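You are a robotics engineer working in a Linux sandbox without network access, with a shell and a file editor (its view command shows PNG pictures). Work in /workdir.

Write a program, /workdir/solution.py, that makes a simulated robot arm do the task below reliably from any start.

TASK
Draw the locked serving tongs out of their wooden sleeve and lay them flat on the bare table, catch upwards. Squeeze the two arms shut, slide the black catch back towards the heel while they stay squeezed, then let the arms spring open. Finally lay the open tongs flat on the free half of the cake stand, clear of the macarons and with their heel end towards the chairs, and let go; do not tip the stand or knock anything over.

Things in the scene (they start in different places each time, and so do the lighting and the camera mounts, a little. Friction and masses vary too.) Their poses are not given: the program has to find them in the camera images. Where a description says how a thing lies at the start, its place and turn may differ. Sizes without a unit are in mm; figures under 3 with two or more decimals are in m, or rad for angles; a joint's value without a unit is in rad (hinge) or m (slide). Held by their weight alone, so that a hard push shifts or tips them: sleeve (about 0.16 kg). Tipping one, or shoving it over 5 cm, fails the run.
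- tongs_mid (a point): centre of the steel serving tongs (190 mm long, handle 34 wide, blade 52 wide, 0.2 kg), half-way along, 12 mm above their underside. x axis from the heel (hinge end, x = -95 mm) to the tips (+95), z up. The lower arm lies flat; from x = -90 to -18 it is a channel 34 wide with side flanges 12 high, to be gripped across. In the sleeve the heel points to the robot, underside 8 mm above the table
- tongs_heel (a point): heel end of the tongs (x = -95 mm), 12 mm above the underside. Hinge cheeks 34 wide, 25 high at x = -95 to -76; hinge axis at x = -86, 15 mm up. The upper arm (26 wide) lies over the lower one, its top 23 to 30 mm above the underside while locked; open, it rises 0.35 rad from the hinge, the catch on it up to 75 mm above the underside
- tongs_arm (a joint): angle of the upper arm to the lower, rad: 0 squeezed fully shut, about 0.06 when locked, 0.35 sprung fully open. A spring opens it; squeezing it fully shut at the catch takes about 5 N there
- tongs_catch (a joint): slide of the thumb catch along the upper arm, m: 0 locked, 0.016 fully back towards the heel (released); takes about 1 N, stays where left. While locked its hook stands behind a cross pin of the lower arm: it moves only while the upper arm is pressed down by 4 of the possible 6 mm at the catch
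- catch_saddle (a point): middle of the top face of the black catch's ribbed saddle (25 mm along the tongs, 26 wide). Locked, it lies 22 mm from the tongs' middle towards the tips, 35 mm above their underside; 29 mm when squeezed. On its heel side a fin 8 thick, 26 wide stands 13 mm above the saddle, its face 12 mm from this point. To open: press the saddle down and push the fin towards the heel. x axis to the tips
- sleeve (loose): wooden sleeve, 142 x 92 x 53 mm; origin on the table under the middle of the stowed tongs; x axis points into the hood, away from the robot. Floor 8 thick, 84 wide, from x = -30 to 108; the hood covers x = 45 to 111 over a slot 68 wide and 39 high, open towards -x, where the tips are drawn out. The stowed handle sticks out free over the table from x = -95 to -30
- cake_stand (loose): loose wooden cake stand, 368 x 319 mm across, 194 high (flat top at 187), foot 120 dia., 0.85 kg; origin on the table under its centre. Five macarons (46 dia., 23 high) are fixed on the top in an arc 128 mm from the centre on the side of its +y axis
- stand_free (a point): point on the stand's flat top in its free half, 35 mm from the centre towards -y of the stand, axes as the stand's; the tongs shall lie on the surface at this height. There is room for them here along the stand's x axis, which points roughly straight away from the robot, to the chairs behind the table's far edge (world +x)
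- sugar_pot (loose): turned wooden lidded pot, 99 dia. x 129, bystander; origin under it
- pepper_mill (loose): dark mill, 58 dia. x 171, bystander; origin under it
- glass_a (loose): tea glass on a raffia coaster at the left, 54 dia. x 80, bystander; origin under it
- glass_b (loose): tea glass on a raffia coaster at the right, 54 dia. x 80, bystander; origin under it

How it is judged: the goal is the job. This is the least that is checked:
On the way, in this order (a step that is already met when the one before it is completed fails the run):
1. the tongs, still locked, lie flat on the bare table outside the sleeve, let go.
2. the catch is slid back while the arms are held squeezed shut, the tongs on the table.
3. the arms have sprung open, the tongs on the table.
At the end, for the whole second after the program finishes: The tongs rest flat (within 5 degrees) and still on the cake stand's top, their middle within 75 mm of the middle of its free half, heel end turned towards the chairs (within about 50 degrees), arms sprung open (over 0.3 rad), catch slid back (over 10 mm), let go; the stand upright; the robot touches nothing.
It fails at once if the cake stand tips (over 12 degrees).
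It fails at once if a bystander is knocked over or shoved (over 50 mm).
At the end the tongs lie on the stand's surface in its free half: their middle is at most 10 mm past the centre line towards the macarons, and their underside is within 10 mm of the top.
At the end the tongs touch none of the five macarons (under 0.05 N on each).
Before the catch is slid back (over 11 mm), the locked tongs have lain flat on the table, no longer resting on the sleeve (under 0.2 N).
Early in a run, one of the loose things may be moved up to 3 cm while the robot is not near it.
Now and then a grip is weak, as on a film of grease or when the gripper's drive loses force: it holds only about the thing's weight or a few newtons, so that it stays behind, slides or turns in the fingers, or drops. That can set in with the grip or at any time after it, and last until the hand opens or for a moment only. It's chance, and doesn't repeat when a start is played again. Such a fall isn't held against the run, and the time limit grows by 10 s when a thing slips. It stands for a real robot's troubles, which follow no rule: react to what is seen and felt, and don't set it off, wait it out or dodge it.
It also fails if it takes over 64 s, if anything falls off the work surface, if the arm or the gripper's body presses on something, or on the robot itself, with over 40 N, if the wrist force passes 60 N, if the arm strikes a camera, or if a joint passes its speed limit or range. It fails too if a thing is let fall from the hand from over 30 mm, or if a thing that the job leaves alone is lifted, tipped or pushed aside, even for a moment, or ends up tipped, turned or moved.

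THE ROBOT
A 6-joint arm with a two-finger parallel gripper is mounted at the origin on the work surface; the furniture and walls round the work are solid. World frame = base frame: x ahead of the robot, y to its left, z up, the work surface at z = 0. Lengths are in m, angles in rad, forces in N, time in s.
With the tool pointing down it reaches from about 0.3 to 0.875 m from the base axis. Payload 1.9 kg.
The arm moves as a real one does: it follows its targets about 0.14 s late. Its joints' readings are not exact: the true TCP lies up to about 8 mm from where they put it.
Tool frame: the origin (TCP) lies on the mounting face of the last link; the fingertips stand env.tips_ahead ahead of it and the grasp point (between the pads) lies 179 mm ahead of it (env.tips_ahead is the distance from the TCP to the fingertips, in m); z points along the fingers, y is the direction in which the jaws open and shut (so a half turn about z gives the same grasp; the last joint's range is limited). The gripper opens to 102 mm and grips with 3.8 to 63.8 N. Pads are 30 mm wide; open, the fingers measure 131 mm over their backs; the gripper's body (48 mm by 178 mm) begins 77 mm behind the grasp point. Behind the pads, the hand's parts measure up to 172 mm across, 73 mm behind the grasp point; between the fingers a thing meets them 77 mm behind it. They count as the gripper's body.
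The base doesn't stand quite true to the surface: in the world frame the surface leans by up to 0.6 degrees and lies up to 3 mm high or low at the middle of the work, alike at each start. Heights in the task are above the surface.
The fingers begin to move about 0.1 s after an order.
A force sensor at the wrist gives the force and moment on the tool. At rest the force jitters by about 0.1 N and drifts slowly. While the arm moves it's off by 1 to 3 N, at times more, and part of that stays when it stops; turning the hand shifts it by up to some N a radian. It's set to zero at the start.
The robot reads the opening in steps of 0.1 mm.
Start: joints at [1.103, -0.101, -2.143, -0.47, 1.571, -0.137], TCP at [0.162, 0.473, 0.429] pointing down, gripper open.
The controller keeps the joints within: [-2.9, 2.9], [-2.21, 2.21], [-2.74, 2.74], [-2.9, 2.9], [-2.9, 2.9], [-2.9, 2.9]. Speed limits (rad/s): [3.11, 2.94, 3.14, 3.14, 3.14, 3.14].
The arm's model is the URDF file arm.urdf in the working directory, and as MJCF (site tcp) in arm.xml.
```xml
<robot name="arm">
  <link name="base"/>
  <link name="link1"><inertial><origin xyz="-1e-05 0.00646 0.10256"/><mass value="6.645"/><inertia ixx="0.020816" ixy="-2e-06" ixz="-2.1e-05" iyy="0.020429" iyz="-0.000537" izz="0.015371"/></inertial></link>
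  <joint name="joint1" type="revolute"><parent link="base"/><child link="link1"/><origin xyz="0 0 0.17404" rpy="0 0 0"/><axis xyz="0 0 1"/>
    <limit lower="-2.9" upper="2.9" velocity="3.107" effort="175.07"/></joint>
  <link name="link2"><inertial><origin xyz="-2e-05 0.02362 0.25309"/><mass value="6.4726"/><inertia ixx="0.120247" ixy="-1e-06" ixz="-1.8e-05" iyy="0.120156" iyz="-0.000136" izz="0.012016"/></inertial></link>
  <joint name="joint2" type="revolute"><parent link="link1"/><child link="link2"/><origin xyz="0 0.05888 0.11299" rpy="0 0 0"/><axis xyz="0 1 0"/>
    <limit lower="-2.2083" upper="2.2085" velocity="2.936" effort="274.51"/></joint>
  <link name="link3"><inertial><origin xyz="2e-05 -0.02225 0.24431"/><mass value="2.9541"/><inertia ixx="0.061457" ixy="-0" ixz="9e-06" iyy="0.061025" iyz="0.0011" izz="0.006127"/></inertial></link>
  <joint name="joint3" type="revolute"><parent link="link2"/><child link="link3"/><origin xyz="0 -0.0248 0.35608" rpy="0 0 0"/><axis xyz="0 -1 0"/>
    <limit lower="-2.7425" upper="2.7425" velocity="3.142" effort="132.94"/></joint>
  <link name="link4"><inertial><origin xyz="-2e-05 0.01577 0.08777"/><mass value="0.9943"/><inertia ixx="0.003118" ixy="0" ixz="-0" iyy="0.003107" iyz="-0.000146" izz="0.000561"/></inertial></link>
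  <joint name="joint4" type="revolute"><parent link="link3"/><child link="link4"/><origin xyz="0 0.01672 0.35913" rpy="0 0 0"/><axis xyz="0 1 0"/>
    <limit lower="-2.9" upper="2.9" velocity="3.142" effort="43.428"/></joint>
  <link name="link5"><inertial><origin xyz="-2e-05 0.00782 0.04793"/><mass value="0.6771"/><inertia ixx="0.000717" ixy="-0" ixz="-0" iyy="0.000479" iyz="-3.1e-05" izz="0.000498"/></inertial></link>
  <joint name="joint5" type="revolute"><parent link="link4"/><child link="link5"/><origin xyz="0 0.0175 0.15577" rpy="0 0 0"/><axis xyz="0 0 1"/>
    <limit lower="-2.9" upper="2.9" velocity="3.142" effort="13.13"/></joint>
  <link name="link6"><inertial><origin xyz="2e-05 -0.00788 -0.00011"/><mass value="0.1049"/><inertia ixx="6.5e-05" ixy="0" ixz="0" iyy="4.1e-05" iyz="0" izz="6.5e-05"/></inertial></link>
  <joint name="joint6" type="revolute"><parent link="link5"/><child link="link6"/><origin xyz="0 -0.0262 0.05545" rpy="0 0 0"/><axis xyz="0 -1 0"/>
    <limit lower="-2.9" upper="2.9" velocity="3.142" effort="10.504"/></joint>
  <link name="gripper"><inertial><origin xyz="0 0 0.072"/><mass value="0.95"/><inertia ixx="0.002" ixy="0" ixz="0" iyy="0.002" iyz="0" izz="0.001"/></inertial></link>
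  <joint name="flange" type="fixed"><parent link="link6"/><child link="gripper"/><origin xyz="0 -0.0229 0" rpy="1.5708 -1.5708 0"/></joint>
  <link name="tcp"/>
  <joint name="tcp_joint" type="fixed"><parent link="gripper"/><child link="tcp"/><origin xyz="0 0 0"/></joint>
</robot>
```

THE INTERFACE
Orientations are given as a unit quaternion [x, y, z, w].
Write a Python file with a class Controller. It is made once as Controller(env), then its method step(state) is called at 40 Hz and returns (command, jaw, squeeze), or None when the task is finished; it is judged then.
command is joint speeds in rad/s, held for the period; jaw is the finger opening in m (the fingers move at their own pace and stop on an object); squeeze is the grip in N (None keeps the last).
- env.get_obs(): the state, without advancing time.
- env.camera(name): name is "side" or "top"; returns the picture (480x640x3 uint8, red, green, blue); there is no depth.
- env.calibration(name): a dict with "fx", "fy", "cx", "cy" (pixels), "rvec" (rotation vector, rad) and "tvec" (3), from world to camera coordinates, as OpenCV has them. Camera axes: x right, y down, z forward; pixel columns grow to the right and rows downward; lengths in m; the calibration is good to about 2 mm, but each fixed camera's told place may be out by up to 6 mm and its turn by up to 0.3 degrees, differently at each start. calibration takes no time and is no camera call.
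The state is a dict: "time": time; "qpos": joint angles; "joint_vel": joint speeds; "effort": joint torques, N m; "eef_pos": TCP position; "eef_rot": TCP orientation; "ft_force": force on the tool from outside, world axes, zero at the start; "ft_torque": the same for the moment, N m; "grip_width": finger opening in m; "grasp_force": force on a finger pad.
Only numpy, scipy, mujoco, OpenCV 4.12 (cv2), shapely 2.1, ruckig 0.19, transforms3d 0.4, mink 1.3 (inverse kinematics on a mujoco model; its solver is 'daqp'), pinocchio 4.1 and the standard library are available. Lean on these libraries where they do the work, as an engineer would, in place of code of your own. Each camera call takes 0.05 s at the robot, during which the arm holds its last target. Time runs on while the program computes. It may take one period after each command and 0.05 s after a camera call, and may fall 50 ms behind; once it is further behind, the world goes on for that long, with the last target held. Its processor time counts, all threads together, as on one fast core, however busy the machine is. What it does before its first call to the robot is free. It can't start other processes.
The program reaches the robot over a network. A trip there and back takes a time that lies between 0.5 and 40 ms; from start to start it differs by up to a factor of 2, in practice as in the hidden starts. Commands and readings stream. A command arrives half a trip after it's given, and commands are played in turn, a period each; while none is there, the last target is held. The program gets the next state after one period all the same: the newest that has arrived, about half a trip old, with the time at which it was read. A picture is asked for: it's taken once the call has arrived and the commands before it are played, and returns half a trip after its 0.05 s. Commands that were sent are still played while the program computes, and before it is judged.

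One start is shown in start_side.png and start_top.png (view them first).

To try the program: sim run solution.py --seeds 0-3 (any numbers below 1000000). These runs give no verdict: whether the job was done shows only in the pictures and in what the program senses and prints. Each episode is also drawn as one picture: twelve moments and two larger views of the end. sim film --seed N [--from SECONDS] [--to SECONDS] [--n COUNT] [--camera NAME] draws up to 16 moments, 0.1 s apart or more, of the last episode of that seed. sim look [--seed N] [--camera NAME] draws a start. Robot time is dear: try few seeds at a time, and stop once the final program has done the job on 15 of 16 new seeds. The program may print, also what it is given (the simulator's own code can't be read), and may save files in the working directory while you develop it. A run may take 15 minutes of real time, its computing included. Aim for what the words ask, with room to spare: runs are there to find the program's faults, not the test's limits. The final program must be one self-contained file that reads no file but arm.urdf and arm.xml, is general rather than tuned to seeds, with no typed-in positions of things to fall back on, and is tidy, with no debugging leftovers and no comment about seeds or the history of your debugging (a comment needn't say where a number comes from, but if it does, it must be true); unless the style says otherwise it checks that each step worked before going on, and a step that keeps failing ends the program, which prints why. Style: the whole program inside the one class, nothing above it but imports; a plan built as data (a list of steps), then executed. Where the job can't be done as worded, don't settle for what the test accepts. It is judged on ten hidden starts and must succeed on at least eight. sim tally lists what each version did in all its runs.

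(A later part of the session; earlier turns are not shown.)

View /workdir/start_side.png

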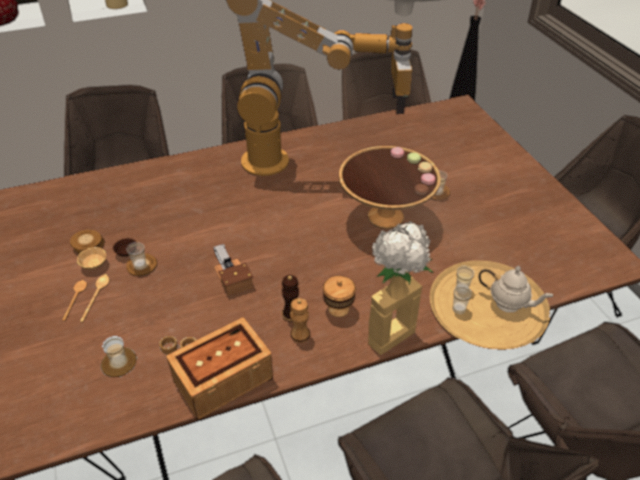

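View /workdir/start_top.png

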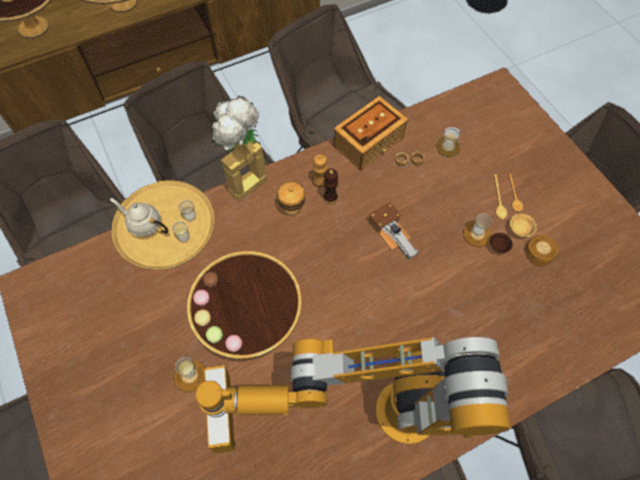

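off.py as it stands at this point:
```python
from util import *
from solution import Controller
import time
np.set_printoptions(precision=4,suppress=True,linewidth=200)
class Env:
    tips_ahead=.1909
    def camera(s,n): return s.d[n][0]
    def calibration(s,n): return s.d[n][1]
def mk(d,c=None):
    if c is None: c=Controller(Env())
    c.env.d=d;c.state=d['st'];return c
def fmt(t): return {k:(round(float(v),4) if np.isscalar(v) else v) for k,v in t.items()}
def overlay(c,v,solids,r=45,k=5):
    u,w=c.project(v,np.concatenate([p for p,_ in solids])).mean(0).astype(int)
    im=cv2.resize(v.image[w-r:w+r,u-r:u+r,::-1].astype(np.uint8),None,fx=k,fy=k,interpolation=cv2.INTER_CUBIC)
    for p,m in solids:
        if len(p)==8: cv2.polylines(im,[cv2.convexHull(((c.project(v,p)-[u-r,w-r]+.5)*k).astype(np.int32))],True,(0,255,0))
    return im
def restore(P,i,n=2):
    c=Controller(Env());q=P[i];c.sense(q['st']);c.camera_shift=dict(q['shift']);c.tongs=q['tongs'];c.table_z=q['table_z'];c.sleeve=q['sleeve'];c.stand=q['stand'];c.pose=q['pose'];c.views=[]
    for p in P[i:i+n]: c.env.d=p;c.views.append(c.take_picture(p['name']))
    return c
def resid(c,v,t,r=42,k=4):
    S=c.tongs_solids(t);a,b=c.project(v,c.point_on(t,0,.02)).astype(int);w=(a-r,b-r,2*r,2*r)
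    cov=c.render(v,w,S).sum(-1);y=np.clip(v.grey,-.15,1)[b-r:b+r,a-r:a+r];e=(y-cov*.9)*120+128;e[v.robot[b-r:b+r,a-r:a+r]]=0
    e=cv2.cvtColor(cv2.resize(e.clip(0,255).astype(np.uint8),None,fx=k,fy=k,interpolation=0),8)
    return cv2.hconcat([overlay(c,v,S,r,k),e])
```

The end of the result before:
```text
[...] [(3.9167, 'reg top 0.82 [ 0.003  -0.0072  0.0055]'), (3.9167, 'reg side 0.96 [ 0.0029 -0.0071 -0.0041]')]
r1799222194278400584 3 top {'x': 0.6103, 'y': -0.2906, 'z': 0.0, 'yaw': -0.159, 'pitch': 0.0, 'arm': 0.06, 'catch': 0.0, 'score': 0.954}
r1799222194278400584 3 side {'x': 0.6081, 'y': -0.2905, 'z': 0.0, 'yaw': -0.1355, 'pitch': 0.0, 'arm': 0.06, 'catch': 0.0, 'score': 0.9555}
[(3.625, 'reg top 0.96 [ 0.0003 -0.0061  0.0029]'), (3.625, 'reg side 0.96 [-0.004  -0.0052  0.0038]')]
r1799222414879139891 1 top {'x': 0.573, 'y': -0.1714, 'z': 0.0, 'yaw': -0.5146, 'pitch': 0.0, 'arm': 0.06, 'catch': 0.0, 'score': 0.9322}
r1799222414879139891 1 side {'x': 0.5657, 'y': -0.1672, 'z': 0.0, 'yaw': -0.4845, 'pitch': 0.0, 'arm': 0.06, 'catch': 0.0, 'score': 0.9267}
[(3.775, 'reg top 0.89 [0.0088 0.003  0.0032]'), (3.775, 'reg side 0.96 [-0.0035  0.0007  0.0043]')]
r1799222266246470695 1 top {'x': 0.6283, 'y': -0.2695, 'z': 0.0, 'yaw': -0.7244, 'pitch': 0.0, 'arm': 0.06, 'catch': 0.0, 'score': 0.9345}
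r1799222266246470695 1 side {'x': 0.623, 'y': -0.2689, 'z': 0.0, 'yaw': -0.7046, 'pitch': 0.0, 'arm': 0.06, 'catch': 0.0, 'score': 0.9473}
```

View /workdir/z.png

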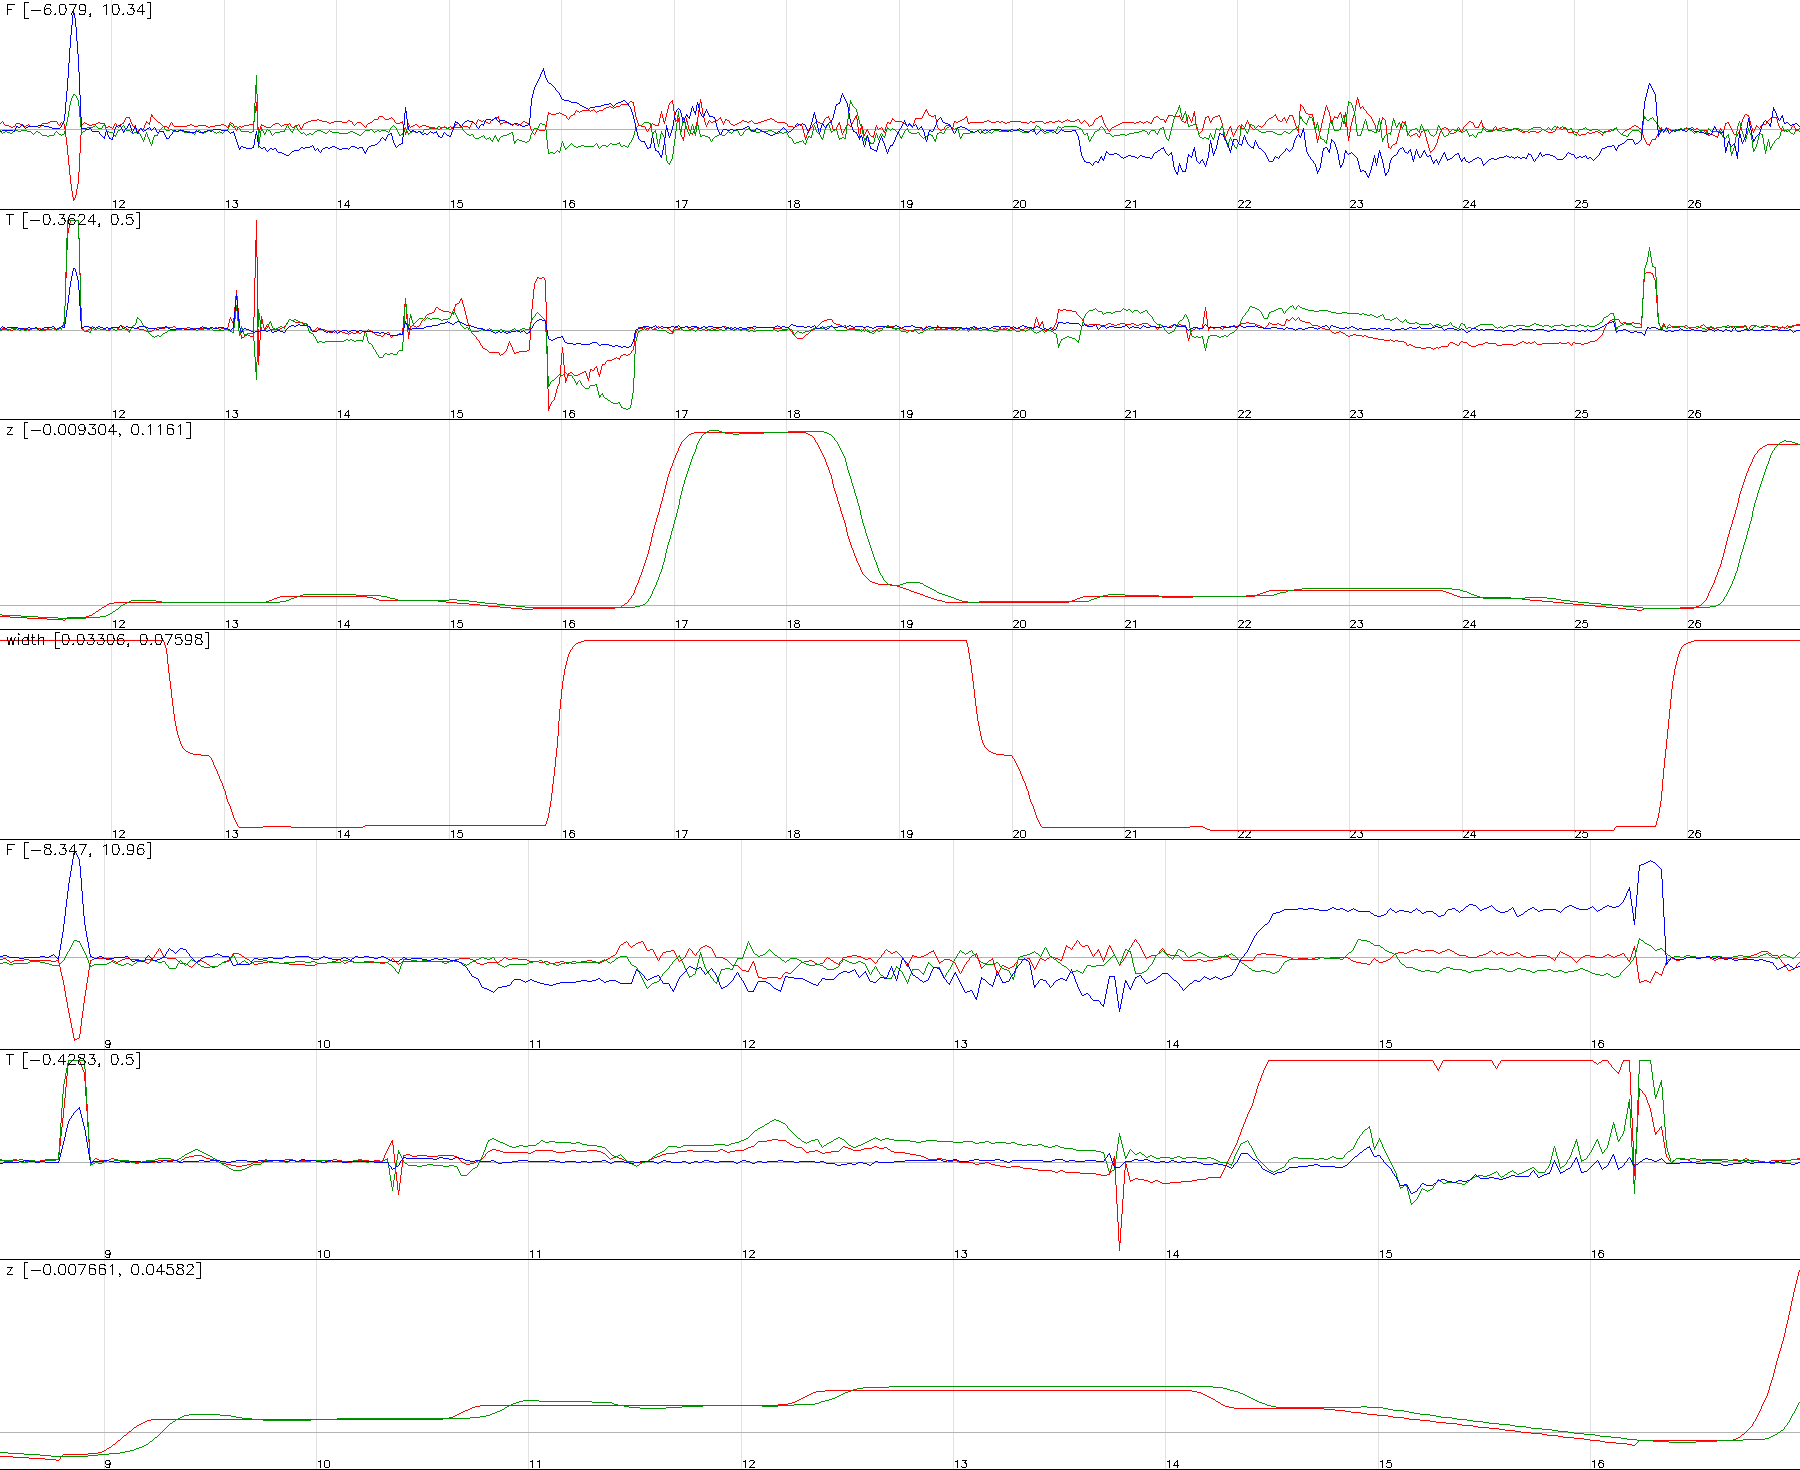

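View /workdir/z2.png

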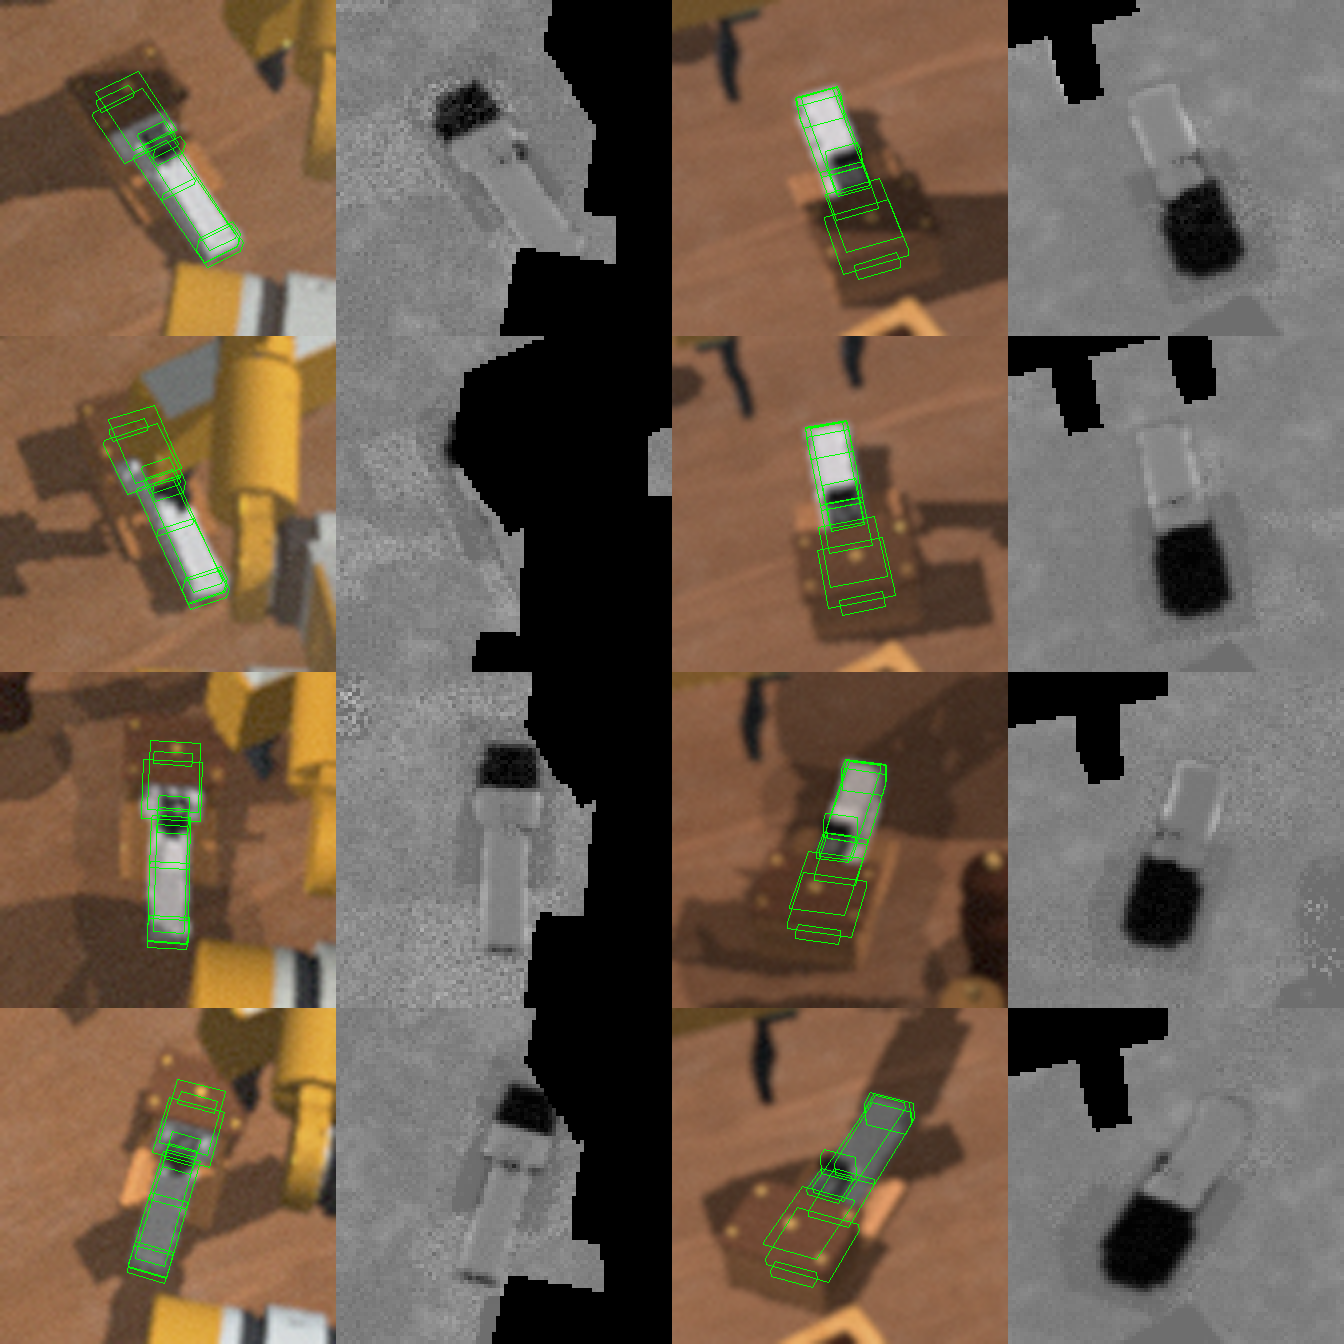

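```bash
cd /workdir; python - <<'E'
from off import *
for f,a,b in(('r1799222194278400584',13.05,13.45),('r1799222194278400584',21.45,21.85),('r1799222414879139891',13.6,13.9),('r1799222030296291577',12.1,12.35)):
    L,P,N=pickle.load(open('runs/%s.pkl'%f,'rb'));print(f)
    for l in L:
        if a<l['time']<b: print('%.2f'%l['time'],l['tip'],l['ft_force'].round(1),l['ft_torque'].round(2),l['grip_width'],round(l['grasp_force'],1),round(l['jaw'],4))
E
```

```text
r1799222194278400584
13.06 [ 0.5664 -0.3022  0.0023 -0.0214] [ 0.6  0.4 -0.3] [ 0.06 -0.01 -0.  ] 0.038048 0.0 0.0
13.08 [ 0.5663 -0.3023  0.0023 -0.0214] [ 0.4  0.2 -0.2] [ 0.03 -0.01  0.01] 0.036192 0.0 0.0
13.11 [ 0.5664 -0.3022  0.0023 -0.0213] [-0.1  0.2 -0.9] [0.18 0.11 0.16] 0.034452 8.4 0.0
13.13 [ 0.5663 -0.3023  0.0023 -0.0216] [ 0.2  0.1 -1.7] [ 0.03 -0.03  0.02] 0.03364 54.4 0.0
13.16 [ 0.5663 -0.3023  0.0023 -0.0216] [ 0.2 -0.1 -1.4] [-0.04  0.02 -0.01] 0.03364 54.3 0.0
13.18 [ 0.5663 -0.3023  0.0023 -0.0216] [ 0.3 -0.2 -1.5] [-0.03 -0.02  0.01] 0.03364 54.4 0.0
13.21 [ 0.5663 -0.3023  0.0023 -0.0216] [ 0.3 -0.2 -1.6] [-0.02 -0.01  0.  ] 0.03364 54.4 0.0
13.23 [ 0.5663 -0.3023  0.0023 -0.0216] [ 0.4 -0.3 -1.6] [-0.03 -0.02  0.  ] 0.03364 54.4 0.0
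13.26 [ 0.5663 -0.3023  0.0023 -0.0216] [ 0.4 -0.2 -1.5] [-0.03 -0.01 -0.01] 0.03364 54.4 0.0
13.28 [ 0.5663 -0.3022  0.0023 -0.0215] [ 2.3  4.7 -0.1] [ 0.77 -0.23 -0.01] 0.033524 55.3 0.0
13.31 [ 0.5663 -0.3023  0.0024 -0.0218] [-0.4 -1.6 -1.3] [-0.15  0.09 -0.01] 0.03364 42.6 0.0
13.33 [ 0.5663 -0.3022  0.0024 -0.0217] [ 0.4  0.2 -1.6] [ 0.06 -0.   -0.  ] 0.03364 39.1 0.0
13.36 [ 0.5663 -0.3023  0.0024 -0.0217] [ 0.2 -0.4 -1.5] [-0.  0. -0.] 0.033756 38.0 0.0
13.38 [ 0.5663 -0.3023  0.0024 -0.0217] [ 0.2  0.  -1.9] [ 0.02  0.01 -0.01] 0.033756 37.6 0.0
13.41 [ 0.5663 -0.3023  0.0025 -0.0217] [ 0.2 -0.2 -1.7] [0.01 0.04 0.  ] 0.033756 37.4 0.0
13.43 [ 0.5663 -0.3023  0.0025 -0.0217] [ 0.3 -0.5 -1.7] [ 0.    0.01 -0.01] 0.033756 37.4 0.0
r1799222194278400584
21.47 [ 0.5501 -0.282   0.0052 -0.1336] [ 1.1  1.6 -3.8] [0.02 0.03 0.02] 0.033524 55.0 0.0
21.49 [ 0.5469 -0.2816  0.0053 -0.1336] [ 1.2  2.1 -2.9] [0.03 0.04 0.02] 0.033524 55.0 0.0
21.52 [ 0.5435 -0.2811  0.0053 -0.1338] [ 0.7  0.8 -3.6] [0.02 0.05 0.02] 0.033524 55.0 0.0
21.54 [ 0.5399 -0.2807  0.0055 -0.1339] [ 0.6  1.6 -3.6] [0.02 0.07 0.02] 0.033524 55.0 0.0
21.57 [ 0.5364 -0.2803  0.0056 -0.1341] [ 1.2  0.2 -2.1] [-0.05  0.05 -0.  ] 0.03364 41.2 0.0
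21.59 [ 0.5328 -0.2799  0.0058 -0.1342] [ 0.6  0.4 -2.4] [-0.   -0.02  0.01] 0.033872 21.3 0.0
21.62 [ 0.5291 -0.2796  0.006  -0.1343] [ 1.5  0.4 -1.6] [ 0.   -0.03  0.01] 0.033872 16.9 0.0
21.64 [ 0.5255 -0.2792  0.0062 -0.1345] [ 0.2  0.4 -2.7] [ 0.01 -0.03  0.01] 0.033872 15.6 0.0
21.67 [ 0.5218 -0.2787  0.0063 -0.1346] [-0.3 -0.6 -2.9] [ 0.   -0.03  0.01] 0.033872 15.2 0.0
21.69 [ 0.5181 -0.2783  0.0064 -0.1346] [-0.1 -0.8 -2.5] [ 0.01 -0.03  0.01] 0.033872 15.0 0.0
21.72 [ 0.5144 -0.2778  0.0064 -0.1347] [ 1.  -0.7 -3.2] [ 0.1  -0.09  0.03] 0.033292 55.3 0.0
21.74 [ 0.5107 -0.2774  0.0065 -0.1347] [ 1.1 -0.9 -2.3] [-0.   -0.03  0.01] 0.033176 55.0 0.0
21.77 [ 0.5069 -0.2769  0.0065 -0.1347] [ 0.6 -0.3 -1. ] [ 0.01 -0.02  0.01] 0.03306 55.0 0.0
21.79 [ 0.5032 -0.2764  0.0065 -0.1347] [ 1.  -0.8 -2.2] [ 0.01 -0.02  0.01] 0.03306 55.0 0.0
21.82 [ 0.4994 -0.2759  0.0065 -0.1348] [ 1.1  0.1 -1.5] [ 0.01 -0.02  0.01] 0.03306 55.0 0.0
21.84 [ 0.4957 -0.2753  0.0065 -0.1348] [ 1.3 -0.1 -0.3] [ 0.01 -0.03  0.01] 0.03306 55.0 0.0
r1799222414879139891
13.61 [ 0.4461 -0.1538  0.013   0.9838] [ 1.1 -1.6 -3.9] [-0.06  0.06  0.  ] 0.033524 54.7 0.0
13.63 [ 0.4464 -0.1554  0.013   1.0213] [ 1.3 -0.8 -3.6] [-0.05  0.06  0.01] 0.033524 54.7 0.0
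13.66 [ 0.4467 -0.1569  0.013   1.0588] [ 0.1 -0.9 -4.4] [-0.06  0.06  0.01] 0.033524 54.7 0.0
13.68 [ 0.447  -0.1584  0.013   1.0963] [ 0.9 -0.8 -4.3] [-0.06  0.05  0.  ] 0.033524 54.7 0.0
13.71 [ 0.4473 -0.1599  0.013   1.1338] [-0.4 -0.8 -5. ] [-0.06  0.05  0.  ] 0.033524 54.7 0.0
13.73 [ 0.4477 -0.1615  0.0131  1.1711] [ 1.2 -0.1 -1.9] [-0.06 -0.05  0.04] 0.033524 55.1 0.0
13.76 [ 0.448  -0.163   0.0131  1.2085] [ 0.4  0.3 -1.9] [ 0.03 -0.03 -0.02] 0.033756 24.7 0.0
13.78 [ 0.4483 -0.1645  0.0131  1.245 ] [-0.8 -0.8 -5.4] [-0.43  0.14 -0.03] 0.033524 55.2 0.0
13.81 [ 0.4486 -0.166   0.0131  1.2809] [ 0.1  0.8 -2.3] [-0.    0.02  0.01] 0.033408 55.0 0.0
13.83 [ 0.4488 -0.1674  0.013   1.3158] [ 1.1  0.6 -3.2] [-0.09  0.06  0.01] 0.033408 55.0 0.0
13.86 [ 0.4491 -0.1688  0.013   1.3491] [ 1.9 -1.6 -2. ] [-0.08  0.04  0.02] 0.033408 55.0 0.0
13.88 [ 0.4494 -0.1702  0.013   1.3806] [ 1.1 -1.5 -1.8] [-0.08  0.05  0.01] 0.033408 55.0 0.0
r1799222030296291577
12.11 [ 0.4612 -0.3024  0.0062  0.1945] [-0.2  1.5 -4. ] [0.03 0.01 0.02] 0.033524 55.0 0.0
12.13 [ 0.4579 -0.3031  0.0063  0.1943] [-0.5  0.8 -3.5] [0.02 0.05 0.02] 0.033524 55.0 0.0
12.16 [ 0.4545 -0.3038  0.0064  0.1939] [-1.   0.1 -4.1] [0.02 0.05 0.01] 0.033524 55.0 0.0
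12.18 [ 0.4509 -0.3047  0.0066  0.1935] [-0.5 -0.2 -3. ] [ 0.04  0.03 -0.  ] 0.033524 55.0 0.0
12.21 [ 0.4472 -0.3056  0.0067  0.1929] [-0.8 -1.6 -2.7] [0.   0.05 0.01] 0.033524 55.0 0.0
12.23 [ 0.4435 -0.3065  0.0069  0.1925] [ 0.2 -1.7 -1.7] [ 0.02 -0.05  0.01] 0.033524 55.0 0.0
12.26 [ 0.4398 -0.3074  0.0071  0.1921] [ 0.2 -1.9 -2. ] [0.02 0.   0.01] 0.033524 55.0 0.0
12.28 [ 0.4361 -0.3083  0.0072  0.1918] [ 0.8 -0.7 -1.3] [-0.    0.04  0.01] 0.033524 55.0 0.0
12.31 [ 0.4323 -0.3091  0.0073  0.1916] [-0.6 -0.4 -1. ] [0.01 0.04 0.01] 0.033524 55.0 0.0
12.33 [ 0.4285 -0.3099  0.0073  0.1915] [ 0.3  0.4 -1.8] [0.   0.03 0.  ] 0.033524 55.0 0.0
```

```bash
cd /workdir; cat > dips.py <<'E'
from off import *
import sys
for f in sorted(glob.glob('runs/*'))[-int(sys.argv[1]):]:
    L,P,N=pickle.load(open(f,'rb'));g=lambda k:np.array([l[k] for l in L]);t=g('time');w=g('grip_width');F=g('grasp_force');h=(g('jaw')==0)&(w>.02)&(w<.0345)
    e=np.flatnonzero(np.diff(np.r_[0,h,0]));o=[]
    for a,b in zip(e[::2],e[1::2]):
        if b-a<20: continue
        k=np.arange(a+4,b);m=np.median(F[k]);k=k[:np.flatnonzero(F[k]>.9*m)[-1]+1]
        o.append('[%.1f-%.1f F %.0f..%.0f w %.2f..%.2f]'%(t[a],t[b-1],F[k].min(),F[k].max(),w[k].min()*1e3,w[k].max()*1e3))
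    print(f[-12:],*o)
E
python dips.py 18; python - <<'E'
from off import *
L,P,N=pickle.load(open('/workdir/runs/r1799222194278400584.pkl','rb'))
for l in L[::2]:
    if 13.4<l['time']<14.9: print('%.2f'%l['time'],l['tip'],l['ft_force'].round(1),l['ft_torque'].round(2),l['grip_width'],round(l['grasp_force'],1),round(l['jaw'],4))
E
```

```text
66517798.pkl
09291407.pkl [8.7-14.1 F 55..55 w 33.64..33.64] [27.8-34.1 F 54..54 w 33.76..33.76]
62370064.pkl [9.1-14.6 F 55..55 w 33.52..33.52] [27.8-33.6 F 54..55 w 33.64..33.64]
00934492.pkl [8.7-13.5 F 54..54 w 33.64..33.64] [28.0-34.0 F 54..54 w 33.64..33.64]
12816182.pkl [9.0-14.2 F 55..55 w 33.52..33.52] [27.4-33.3 F 54..54 w 33.76..33.76]
64507561.pkl [8.2-13.1 F 55..55 w 33.52..33.52] [27.6-33.5 F 41..55 w 33.52..33.64]
90514374.pkl [10.6-17.5 F 54..54 w 33.64..33.64] [31.9-38.0 F 6..55 w 33.52..33.99]
95419824.pkl [10.1-16.4 F 55..55 w 33.52..33.52] [29.3-35.1 F 54..54 w 33.64..33.64]
32486757.pkl [9.9-16.1 F 55..55 w 33.52..33.52] [30.6-36.5 F 54..54 w 33.76..33.76]
20154525.pkl [9.4-15.3 F 55..55 w 33.52..33.52] [29.8-35.6 F 55..55 w 33.64..33.64]
96291577.pkl [10.9-17.6 F 55..55 w 33.52..33.52] [32.0-37.8 F 10..55 w 33.41..33.87]
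95640358.pkl [9.9-15.9 F 55..55 w 33.52..33.52] [30.4-36.1 F 55..55 w 33.64..33.64]
17820173.pkl [10.9-17.9 F 55..55 w 33.52..33.52] [32.7-39.1 F 54..54 w 33.64..33.64]
08409308.pkl [9.2-15.4 F 55..55 w 33.52..33.52] [29.8-35.9 F 55..55 w 33.64..33.64]
78400584.pkl [13.1-15.7 F 5..55 w 33.52..33.99] [20.2-25.6 F 15..55 w 33.06..33.87] [40.0-45.9 F 54..54 w 33.76..33.76]
46470695.pkl [10.7-16.6 F 7..55 w 33.41..33.99] [31.0-40.4 F 55..55 w 33.52..33.99] [44.8-50.8 F 55..55 w 33.64..33.64]
76028343.pkl [10.4-11.7 F 55..55 w 33.52..33.52] [17.1-22.4 F 55..55 w 33.52..33.52] [36.9-43.0 F 55..55 w 33.52..33.52]
79139891.pkl [10.4-16.2 F 25..55 w 33.41..33.76] [29.2-30.9 F 55..55 w 33.64..33.64] [35.1-40.9 F 55..55 w 33.64..33.64]
13.41 [ 0.5663 -0.3023  0.0025 -0.0217] [ 0.2 -0.2 -1.7] [0.01 0.04 0.  ] 0.033756 37.4 0.0
13.46 [ 0.5663 -0.3023  0.0025 -0.0217] [ 0.5 -0.3 -1.7] [ 0.  0. -0.] 0.033756 37.4 0.0
13.51 [ 0.5663 -0.3022  0.0027 -0.0217] [ 0.3 -0.2 -2. ] [ 0.01  0.02 -0.01] 0.033756 37.4 0.0
13.56 [ 0.5663 -0.3023  0.0034 -0.0217] [ 0.4  0.4 -2.2] [0.03 0.04 0.01] 0.033756 37.4 0.0
13.61 [ 0.5666 -0.3024  0.0048 -0.0217] [ 0.2 -0.2 -1.9] [0.04 0.05 0.02] 0.03364 37.4 0.0
13.66 [ 0.567  -0.3027  0.0063 -0.0217] [ 0.4 -0.1 -1.8] [0.04 0.04 0.03] 0.03364 37.4 0.0
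13.71 [ 0.5673 -0.3029  0.0074 -0.0217] [ 0.5 -0.3 -1.6] [0.03 0.03 0.02] 0.03364 37.4 0.0
13.76 [ 0.5673 -0.303   0.0078 -0.0217] [ 0.7 -0.3 -1.6] [ 0.01 -0.01  0.01] 0.03364 37.4 0.0
13.81 [ 0.5671 -0.3028  0.0076 -0.0217] [ 0.8 -0.2 -1.8] [ 0.   -0.03 -0.  ] 0.03364 37.4 0.0
13.86 [ 0.567  -0.3027  0.0075 -0.0217] [ 0.8 -0.1 -2. ] [ 0.   -0.05  0.01] 0.03364 37.4 0.0
13.91 [ 0.5669 -0.3027  0.0074 -0.0217] [ 0.7 -0.3 -1.6] [-0.   -0.05 -0.01] 0.03364 37.4 0.0
13.96 [ 0.5669 -0.3026  0.0074 -0.0216] [ 0.7 -0.2 -1.5] [-0.01 -0.05 -0.01] 0.03364 37.4 0.0
14.01 [ 0.5668 -0.3026  0.0074 -0.0216] [ 0.7 -0.3 -1.6] [-0.   -0.05 -0.01] 0.03364 37.4 0.0
14.06 [ 0.5668 -0.3026  0.0073 -0.0216] [ 0.7 -0.3 -1.6] [-0.01 -0.05 -0.  ] 0.03364 37.4 0.0
14.11 [ 0.5668 -0.3026  0.0073 -0.0215] [ 0.8 -0.2 -1.7] [-0.02 -0.05 -0.01] 0.03364 37.4 0.0
14.16 [ 0.5667 -0.3026  0.0072 -0.0215] [ 0.4 -0.2 -1.4] [-0.01 -0.05 -0.  ] 0.03364 37.4 0.0
14.21 [ 0.5667 -0.3025  0.0071 -0.0215] [ 0.6 -0.5 -1.5] [-0.01 -0.05 -0.  ] 0.03364 37.4 0.0
14.26 [ 0.5666 -0.3025  0.007  -0.0214] [ 0.2 -0.1 -2. ] [-0.01 -0.   -0.  ] 0.033988 5.0 0.0
14.31 [ 0.5666 -0.3024  0.0069 -0.0214] [ 0.6  0.  -1.3] [-0.   -0.07 -0.01] 0.033988 5.0 0.0
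14.36 [ 0.5665 -0.3024  0.0068 -0.0214] [ 0.9 -0.1 -1.2] [-0.02 -0.11 -0.01] 0.033988 5.0 0.0
14.41 [ 0.5664 -0.3023  0.0064 -0.0214] [ 1.1 -0.  -0.7] [-0.03 -0.13 -0.01] 0.033988 5.0 0.0
14.46 [ 0.5662 -0.3022  0.0056 -0.0214] [ 0.9 -0.3 -0.5] [-0.01 -0.11 -0.02] 0.033988 5.0 0.0
14.51 [ 0.566  -0.3021  0.0046 -0.0214] [ 0.9  0.3 -1.1] [-0.02 -0.11 -0.02] 0.033988 5.0 0.0
14.56 [ 0.5659 -0.3019  0.0038 -0.0214] [ 0.5 -0.5 -1.3] [-0.01 -0.09 -0.02] 0.033988 5.0 0.0
14.61 [ 0.5658 -0.3019  0.0035 -0.0214] [-0.4  0.2  1.9] [0.14 0.14 0.04] 0.033988 5.0 0.0
14.66 [ 0.5659 -0.302   0.0035 -0.0212] [ 0.2 -0.2 -0.2] [0.02 0.07 0.  ] 0.033988 5.0 0.0
14.71 [ 0.5659 -0.302   0.0035 -0.0212] [ 0.4 -0.2 -0.2] [0.01 0.04 0.01] 0.033988 5.0 0.0
14.76 [ 0.5659 -0.302   0.0035 -0.0212] [ 0.4 -0.2 -0.4] [0.04 0.05 0.01] 0.033988 5.0 0.0
14.81 [ 0.566  -0.302   0.0035 -0.0212] [ 0.3 -0.  -0.5] [0.07 0.06 0.02] 0.033988 5.0 0.0
14.86 [ 0.566  -0.302   0.0036 -0.0212] [ 0.1  0.2 -0.3] [0.08 0.05 0.02] 0.033988 5.0 0.0
```

```bash
cd /workdir; python - <<'E'
from off import *
for n in('64507561','90514374','96291577','46470695'):
    L,P,N=pickle.load(open(glob.glob('runs/*%s.pkl'%n)[0],'rb'));g=lambda k:np.array([l[k] for l in L]);F=g('grasp_force');w=g('grip_width');j=g('jaw')
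    k=[i for i in range(1,len(L)-12) if F[i-1]>50 and F[i]<50 and j[i]==0 and F[i+1:i+12].max()>50]
    for i in k[:2]:
        print(n)
        for l in L[i-3:i+9]: print('%.2f'%l['time'],l['tip'],l['ft_force'].round(1),l['ft_torque'].round(2),l['grip_width'],round(l['grasp_force'],1))
E
```

```text
46470695
10.88 [ 0.5896 -0.2377  0.0029 -0.7146] [-0.   0.  -0.1] [ 0.05 -0.    0.02] 0.03364 54.6
10.91 [ 0.5896 -0.2377  0.0029 -0.7146] [-0.1 -0.  -0.2] [ 0.05 -0.    0.02] 0.03364 54.6
10.93 [ 0.5896 -0.2378  0.0029 -0.7147] [-2.4 -3.1  0.2] [-0.45  0.3   0.04] 0.033524 55.1
10.96 [ 0.5896 -0.2377  0.0029 -0.7146] [ 0.2  0.7 -0.3] [ 0.12 -0.04  0.01] 0.033872 23.2
10.98 [ 0.5896 -0.2377  0.0029 -0.7146] [-0.  -0.2 -0.3] [ 0.01 -0.    0.02] 0.033872 11.1
11.01 [ 0.5896 -0.2377  0.0029 -0.7146] [-0.  -0.  -0.1] [ 0.05 -0.01  0.02] 0.033988 8.4
11.03 [ 0.5896 -0.2377  0.0029 -0.7146] [ 0.  -0.  -0.2] [ 0.03 -0.02  0.01] 0.033988 7.6
11.06 [ 0.5896 -0.2377  0.0029 -0.7146] [ 0.2 -0.1 -0.7] [ 0.03 -0.05  0.02] 0.033988 7.3
11.08 [ 0.5896 -0.2377  0.0029 -0.7146] [ 0.1 -0.1 -0.5] [ 0.01 -0.05  0.02] 0.033988 7.3
11.11 [ 0.5896 -0.2377  0.0029 -0.7146] [ 0.3 -0.3 -0.6] [ 0.01 -0.06  0.02] 0.033988 7.2
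11.13 [ 0.5895 -0.2376  0.0031 -0.7146] [ 0.1 -0.3 -0.9] [ 0.04 -0.04  0.02] 0.033988 7.2
11.16 [ 0.5895 -0.2376  0.0033 -0.7146] [ 0.1 -0.1 -1.3] [ 0.06 -0.03  0.02] 0.033988 7.2
```

```bash
cd /workdir; python - <<'E'
from off import *
for n in('64507561','90514374','96291577','46470695'):
    L,P,N=pickle.load(open(glob.glob('runs/*%s.pkl'%n)[0],'rb'));g=lambda k:np.array([l[k] for l in L]);F=g('grasp_force');w=g('grip_width');j=g('jaw');t=g('time')
    m=(j==0)&(w>.02)&(w<.0345)&(F<50);e=np.flatnonzero(np.diff(np.r_[0,m,0]));print(n,[(round(t[a],2),round(t[b-1],2),round(F[a:b].min(),1)) for a,b in zip(e[::2],e[1::2])])
    for a,b in zip(e[::2],e[1::2]):
      if b-a>3 and F[b:b+2].max()>50:
        for l in L[a-2:b+3:max(1,(b-a)//10)]: print('%.2f'%l['time'],l['tip'],l['ft_force'].round(1),l['ft_torque'].round(2),l['grip_width'],round(l['grasp_force'],1))
E
```

```text
64507561 [(np.float64(8.17), np.float64(8.17), np.float64(1.8)), (np.float64(12.92), np.float64(13.12), np.float64(5.0)), (np.float64(15.32), np.float64(15.35), np.float64(0.0)), (np.float64(27.62), np.float64(27.62), np.float64(8.6)), (np.float64(27.82), np.float64(28.28), np.float64(41.4)), (np.float64(32.65), np.float64(33.5), np.float64(5.0))]
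27.77 [ 0.445  -0.3769 -0.0057 -1.5685] [-0.4  0.6 -0.7] [ 0.   -0.02 -0.02] 0.03364 54.4
27.80 [ 0.445  -0.3769 -0.0057 -1.5685] [-0.3  0.6 -0.9] [ 0.   -0.02 -0.03] 0.03364 54.4
27.82 [ 0.445  -0.3769 -0.0057 -1.5684] [-0.1 -0.3 -0.1] [-0.11 -0.04 -0.06] 0.03364 47.5
27.85 [ 0.445  -0.3769 -0.0057 -1.5684] [-0.3  1.1  0.7] [ 0.12  0.   -0.03] 0.03364 43.4
27.88 [ 0.445  -0.3769 -0.0057 -1.5684] [-0.2  0.6  0.1] [ 0.03 -0.04 -0.04] 0.03364 42.1
27.90 [ 0.445  -0.3769 -0.0057 -1.5684] [-0.1  0.5  0.1] [ 0.02 -0.04 -0.03] 0.03364 41.6
27.93 [ 0.445  -0.3769 -0.0057 -1.5684] [0.  0.6 0.3] [ 0.03 -0.04 -0.04] 0.03364 41.5
27.95 [ 0.445  -0.3769 -0.0057 -1.5684] [-0.1  0.6  0. ] [ 0.04 -0.06 -0.04] 0.03364 41.4
27.98 [ 0.445  -0.3769 -0.0057 -1.5684] [-0.3  0.5 -1.1] [ 0.01 -0.02 -0.03] 0.03364 41.4
28.00 [ 0.445  -0.3769 -0.0056 -1.5684] [-0.6  0.6 -2. ] [ 0.06  0.03 -0.02] 0.03364 41.4
28.02 [ 0.4451 -0.377  -0.0053 -1.5684] [-0.4  0.9 -1.9] [ 0.    0.02 -0.02] 0.03364 41.4
28.05 [ 0.4452 -0.377  -0.005  -1.5684] [-0.4  1.  -2.2] [ 0.01  0.02 -0.  ] 0.03364 41.4
28.07 [ 0.4452 -0.377  -0.0045 -1.5684] [-0.2  0.7 -2.1] [ 0.01  0.03 -0.01] 0.03364 41.4
28.10 [ 0.4452 -0.377  -0.0039 -1.5684] [ 0.   1.  -1.9] [ 0.01  0.03 -0.  ] 0.03364 41.4
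28.12 [ 0.4452 -0.377  -0.0031 -1.5684] [-0.2  1.  -1.6] [ 0.02  0.03 -0.  ] 0.03364 41.4
28.15 [ 0.4452 -0.377  -0.0021 -1.5684] [-0.2  1.6 -2. ] [ 0.01  0.04 -0.  ] 0.03364 41.4
28.18 [ 0.4453 -0.3771 -0.001  -1.5684] [-0.9  1.  -1.9] [ 0.02  0.04 -0.01] 0.03364 41.4
28.20 [ 0.4453 -0.3772  0.0001 -1.5684] [-0.8  1.2 -1.9] [0.02 0.04 0.  ] 0.03364 41.4
28.23 [ 0.4455 -0.3773  0.0012 -1.5684] [-0.   1.2 -1. ] [ 0.02  0.04 -0.  ] 0.03364 41.4
28.25 [ 0.4456 -0.3775  0.0021 -1.5684] [-0.4  0.3 -1.4] [ 0.01  0.03 -0.  ] 0.03364 41.4
28.27 [ 0.4457 -0.3776  0.0029 -1.5684] [-0.6 -0.3 -1.6] [ 0.01  0.02 -0.  ] 0.03364 41.4
28.30 [ 0.4458 -0.3777  0.0034 -1.5684] [-0.2  0.2 -2. ] [-0.08  0.01 -0.  ] 0.033524 55.0
28.32 [ 0.4458 -0.3777  0.0036 -1.5684] [-0.2  0.2 -1.8] [-0.09  0.01 -0.01] 0.033524 55.0
28.35 [ 0.4457 -0.3777  0.0036 -1.5684] [-0.1  0.4 -2.1] [-0.08  0.01 -0.  ] 0.033524 55.0
90514374 [(np.float64(10.58), np.float64(10.58), np.float64(7.1)), (np.float64(17.15), np.float64(17.5), np.float64(4.9)), (np.float64(19.71), np.float64(19.73), np.float64(0.0)), (np.float64(31.9), np.float64(31.9), np.float64(3.8)), (np.float64(32.08), np.float64(32.35), np.float64(6.2)), (np.float64(37.92), np.float64(37.95), np.float64(5.0))]
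32.02 [ 0.3717 -0.3044 -0.0044 -1.5673] [-0.3 -0.3 -0.5] [ 0.01  0.01 -0.03] 0.03364 54.6
32.05 [ 0.3717 -0.3044 -0.0044 -1.5673] [-0.3 -0.2 -0.7] [ 0.01  0.02 -0.02] 0.03364 54.6
32.08 [ 0.3717 -0.3044 -0.0044 -1.5672] [ 0.  -0.8 -0.7] [-0.05 -0.   -0.03] 0.033756 30.9
32.10 [ 0.3717 -0.3044 -0.0044 -1.5672] [-0.2 -0.3 -0.4] [ 0.03  0.02 -0.03] 0.033872 13.0
32.12 [ 0.3717 -0.3044 -0.0044 -1.5672] [-0.2 -0.3 -0.5] [ 0.03  0.01 -0.03] 0.033988 8.0
32.15 [ 0.3717 -0.3044 -0.0044 -1.5672] [-0.4 -0.1 -0.6] [ 0.03  0.02 -0.03] 0.033988 6.7
32.17 [ 0.3717 -0.3044 -0.0044 -1.5672] [-0.4 -0.2 -0.5] [ 0.03  0.03 -0.03] 0.033988 6.4
32.20 [ 0.3717 -0.3044 -0.0044 -1.5672] [-0.3 -0.4 -0.5] [ 0.03  0.04 -0.03] 0.033988 6.2
32.23 [ 0.3717 -0.3044 -0.0044 -1.5672] [-0.5 -0.2 -0.6] [ 0.03  0.06 -0.02] 0.033988 6.2
32.25 [ 0.3717 -0.3045 -0.0043 -1.5672] [-0.4 -0.1 -0.8] [ 0.04  0.08 -0.01] 0.033988 6.2
32.27 [ 0.3718 -0.3045 -0.0041 -1.5672] [-0.6 -0.  -1.3] [ 0.04  0.12 -0.  ] 0.033988 6.2
32.30 [ 0.3719 -0.3047 -0.0038 -1.5672] [-0.6  0.2 -0.7] [0.01 0.11 0.01] 0.033988 6.2
32.33 [ 0.3719 -0.3047 -0.0035 -1.5672] [-1.2 -0.1 -0.9] [0.01 0.12 0.01] 0.033988 6.2
32.35 [ 0.372  -0.3047 -0.003  -1.5672] [-1.  -0.5 -0.7] [0.   0.1  0.01] 0.033988 6.2
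32.38 [ 0.372  -0.3048 -0.0024 -1.5672] [-0.3 -0.6 -2.1] [-0.09  0.02 -0.02] 0.033524 55.0
32.40 [ 0.372  -0.3047 -0.0016 -1.5672] [-0.2 -0.9 -2.1] [-0.07  0.03 -0.  ] 0.033524 55.0
32.42 [ 0.372  -0.3047 -0.0007 -1.5672] [ 0.1 -0.5 -2.3] [-0.06  0.03 -0.01] 0.033524 55.0
96291577 [(np.float64(10.88), np.float64(10.88), np.float64(0.0)), (np.float64(15.86), np.float64(17.61), np.float64(5.0)), (np.float64(19.74), np.float64(19.77), np.float64(0.0)), (np.float64(32.01), np.float64(32.01), np.float64(0.1)), (np.float64(32.21), np.float64(32.48), np.float64(9.9)), (np.float64(37.76), np.float64(37.78), np.float64(5.0))]
32.16 [ 0.4111 -0.3348 -0.0051 -1.5674] [-0.7  0.1  0. ] [ 0.04  0.02 -0.  ] 0.033524 55.0
32.18 [ 0.411  -0.3348 -0.0051 -1.5674] [-1.5 -0.4  0.4] [-0.06  0.16  0.02] 0.033524 55.0
32.21 [ 0.4111 -0.3348 -0.0051 -1.5674] [-0.8 -0.3  0.3] [-0.06 -0.    0.02] 0.033872 23.2
32.23 [ 0.4111 -0.3348 -0.0051 -1.5674] [-0.6 -0.3  0.2] [-0.02 -0.01  0.02] 0.033872 13.3
32.26 [ 0.4111 -0.3348 -0.0051 -1.5674] [-0.6 -0.2  0.2] [-0.03 -0.03  0.02] 0.033872 11.0
32.28 [ 0.4111 -0.3348 -0.0051 -1.5674] [-0.4 -0.3  0.2] [-0.03 -0.03  0.02] 0.033872 10.3
32.31 [ 0.4111 -0.3348 -0.0051 -1.5674] [-0.4 -0.2  0.1] [-0.03 -0.03  0.01] 0.033872 10.1
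32.33 [ 0.4111 -0.3348 -0.0051 -1.5674] [-0.6 -0.2 -0.3] [-0.04 -0.02  0.02] 0.033872 10.0
32.36 [ 0.4111 -0.3348 -0.005  -1.5674] [-1.   0.1 -1.2] [0.04 0.07 0.02] 0.033872 9.9
32.38 [ 0.4111 -0.3348 -0.0049 -1.5674] [-1.3  0.1 -1. ] [0.05 0.11 0.03] 0.033872 9.9
32.41 [ 0.4112 -0.3349 -0.0046 -1.5674] [-1.1 -0.2 -0.8] [0.02 0.08 0.03] 0.033872 9.9
32.43 [ 0.4113 -0.335  -0.0042 -1.5674] [-1.  -0.1 -0.7] [0.02 0.1  0.02] 0.033872 9.9
32.46 [ 0.4113 -0.335  -0.0037 -1.5674] [-1.3 -0.1 -1. ] [0.01 0.09 0.01] 0.033872 9.9
32.48 [ 0.4113 -0.335  -0.0031 -1.5674] [-0.9 -0.5 -1.1] [0.02 0.08 0.02] 0.033872 9.9
32.51 [ 0.4113 -0.335  -0.0023 -1.5674] [-1.2  0.2 -2.9] [-0.09  0.02  0.  ] 0.033408 55.0
32.53 [ 0.4113 -0.335  -0.0014 -1.5674] [-1.6  0.8 -2.7] [-0.06  0.02  0.01] 0.033408 55.0
32.56 [ 0.4113 -0.335  -0.0003 -1.5674] [-1.4  0.4 -2.2] [-0.07  0.02  0.01] 0.033408 55.0
46470695 [(np.float64(10.73), np.float64(10.73), np.float64(2.1)), (np.float64(10.96), np.float64(11.21), np.float64(7.2)), (np.float64(16.11), np.float64(16.58), np.float64(5.0)), (np.float64(18.71), np.float64(18.73), np.float64(0.0)), (np.float64(31.0), np.float64(31.0), np.float64(0.2)), (np.float64(36.51), np.float64(40.41), np.float64(5.0)), (np.float64(44.78), np.float64(44.78), np.float64(0.2)), (np.float64(50.83), np.float64(50.83), np.float64(5.0))]
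10.91 [ 0.5896 -0.2377  0.0029 -0.7146] [-0.1 -0.  -0.2] [ 0.05 -0.    0.02] 0.03364 54.6
10.93 [ 0.5896 -0.2378  0.0029 -0.7147] [-2.4 -3.1  0.2] [-0.45  0.3   0.04] 0.033524 55.1
10.96 [ 0.5896 -0.2377  0.0029 -0.7146] [ 0.2  0.7 -0.3] [ 0.12 -0.04  0.01] 0.033872 23.2
10.98 [ 0.5896 -0.2377  0.0029 -0.7146] [-0.  -0.2 -0.3] [ 0.01 -0.    0.02] 0.033872 11.1
11.01 [ 0.5896 -0.2377  0.0029 -0.7146] [-0.  -0.  -0.1] [ 0.05 -0.01  0.02] 0.033988 8.4
11.03 [ 0.5896 -0.2377  0.0029 -0.7146] [ 0.  -0.  -0.2] [ 0.03 -0.02  0.01] 0.033988 7.6
11.06 [ 0.5896 -0.2377  0.0029 -0.7146] [ 0.2 -0.1 -0.7] [ 0.03 -0.05  0.02] 0.033988 7.3
11.08 [ 0.5896 -0.2377  0.0029 -0.7146] [ 0.1 -0.1 -0.5] [ 0.01 -0.05  0.02] 0.033988 7.3
11.11 [ 0.5896 -0.2377  0.0029 -0.7146] [ 0.3 -0.3 -0.6] [ 0.01 -0.06  0.02] 0.033988 7.2
11.13 [ 0.5895 -0.2376  0.0031 -0.7146] [ 0.1 -0.3 -0.9] [ 0.04 -0.04  0.02] 0.033988 7.2
11.16 [ 0.5895 -0.2376  0.0033 -0.7146] [ 0.1 -0.1 -1.3] [ 0.06 -0.03  0.02] 0.033988 7.2
11.18 [ 0.5896 -0.2376  0.0038 -0.7146] [-0.1 -0.7 -1.2] [0.01 0.02 0.02] 0.033988 7.2
11.21 [ 0.5897 -0.2377  0.0044 -0.7145] [-0.2  0.  -1.3] [-0.01  0.06 -0.01] 0.033988 7.2
11.23 [ 0.5898 -0.2377  0.0051 -0.7145] [-0.5 -0.2 -2.8] [0.06 0.09 0.01] 0.033408 55.0
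11.26 [ 0.5899 -0.2377  0.0057 -0.7144] [-0.1 -0.2 -2.6] [ 0.05  0.11 -0.  ] 0.033408 55.0
11.28 [ 0.5901 -0.2378  0.0064 -0.7144] [ 0.5 -0.5 -2.4] [0.07 0.08 0.01] 0.033408 55.0
```

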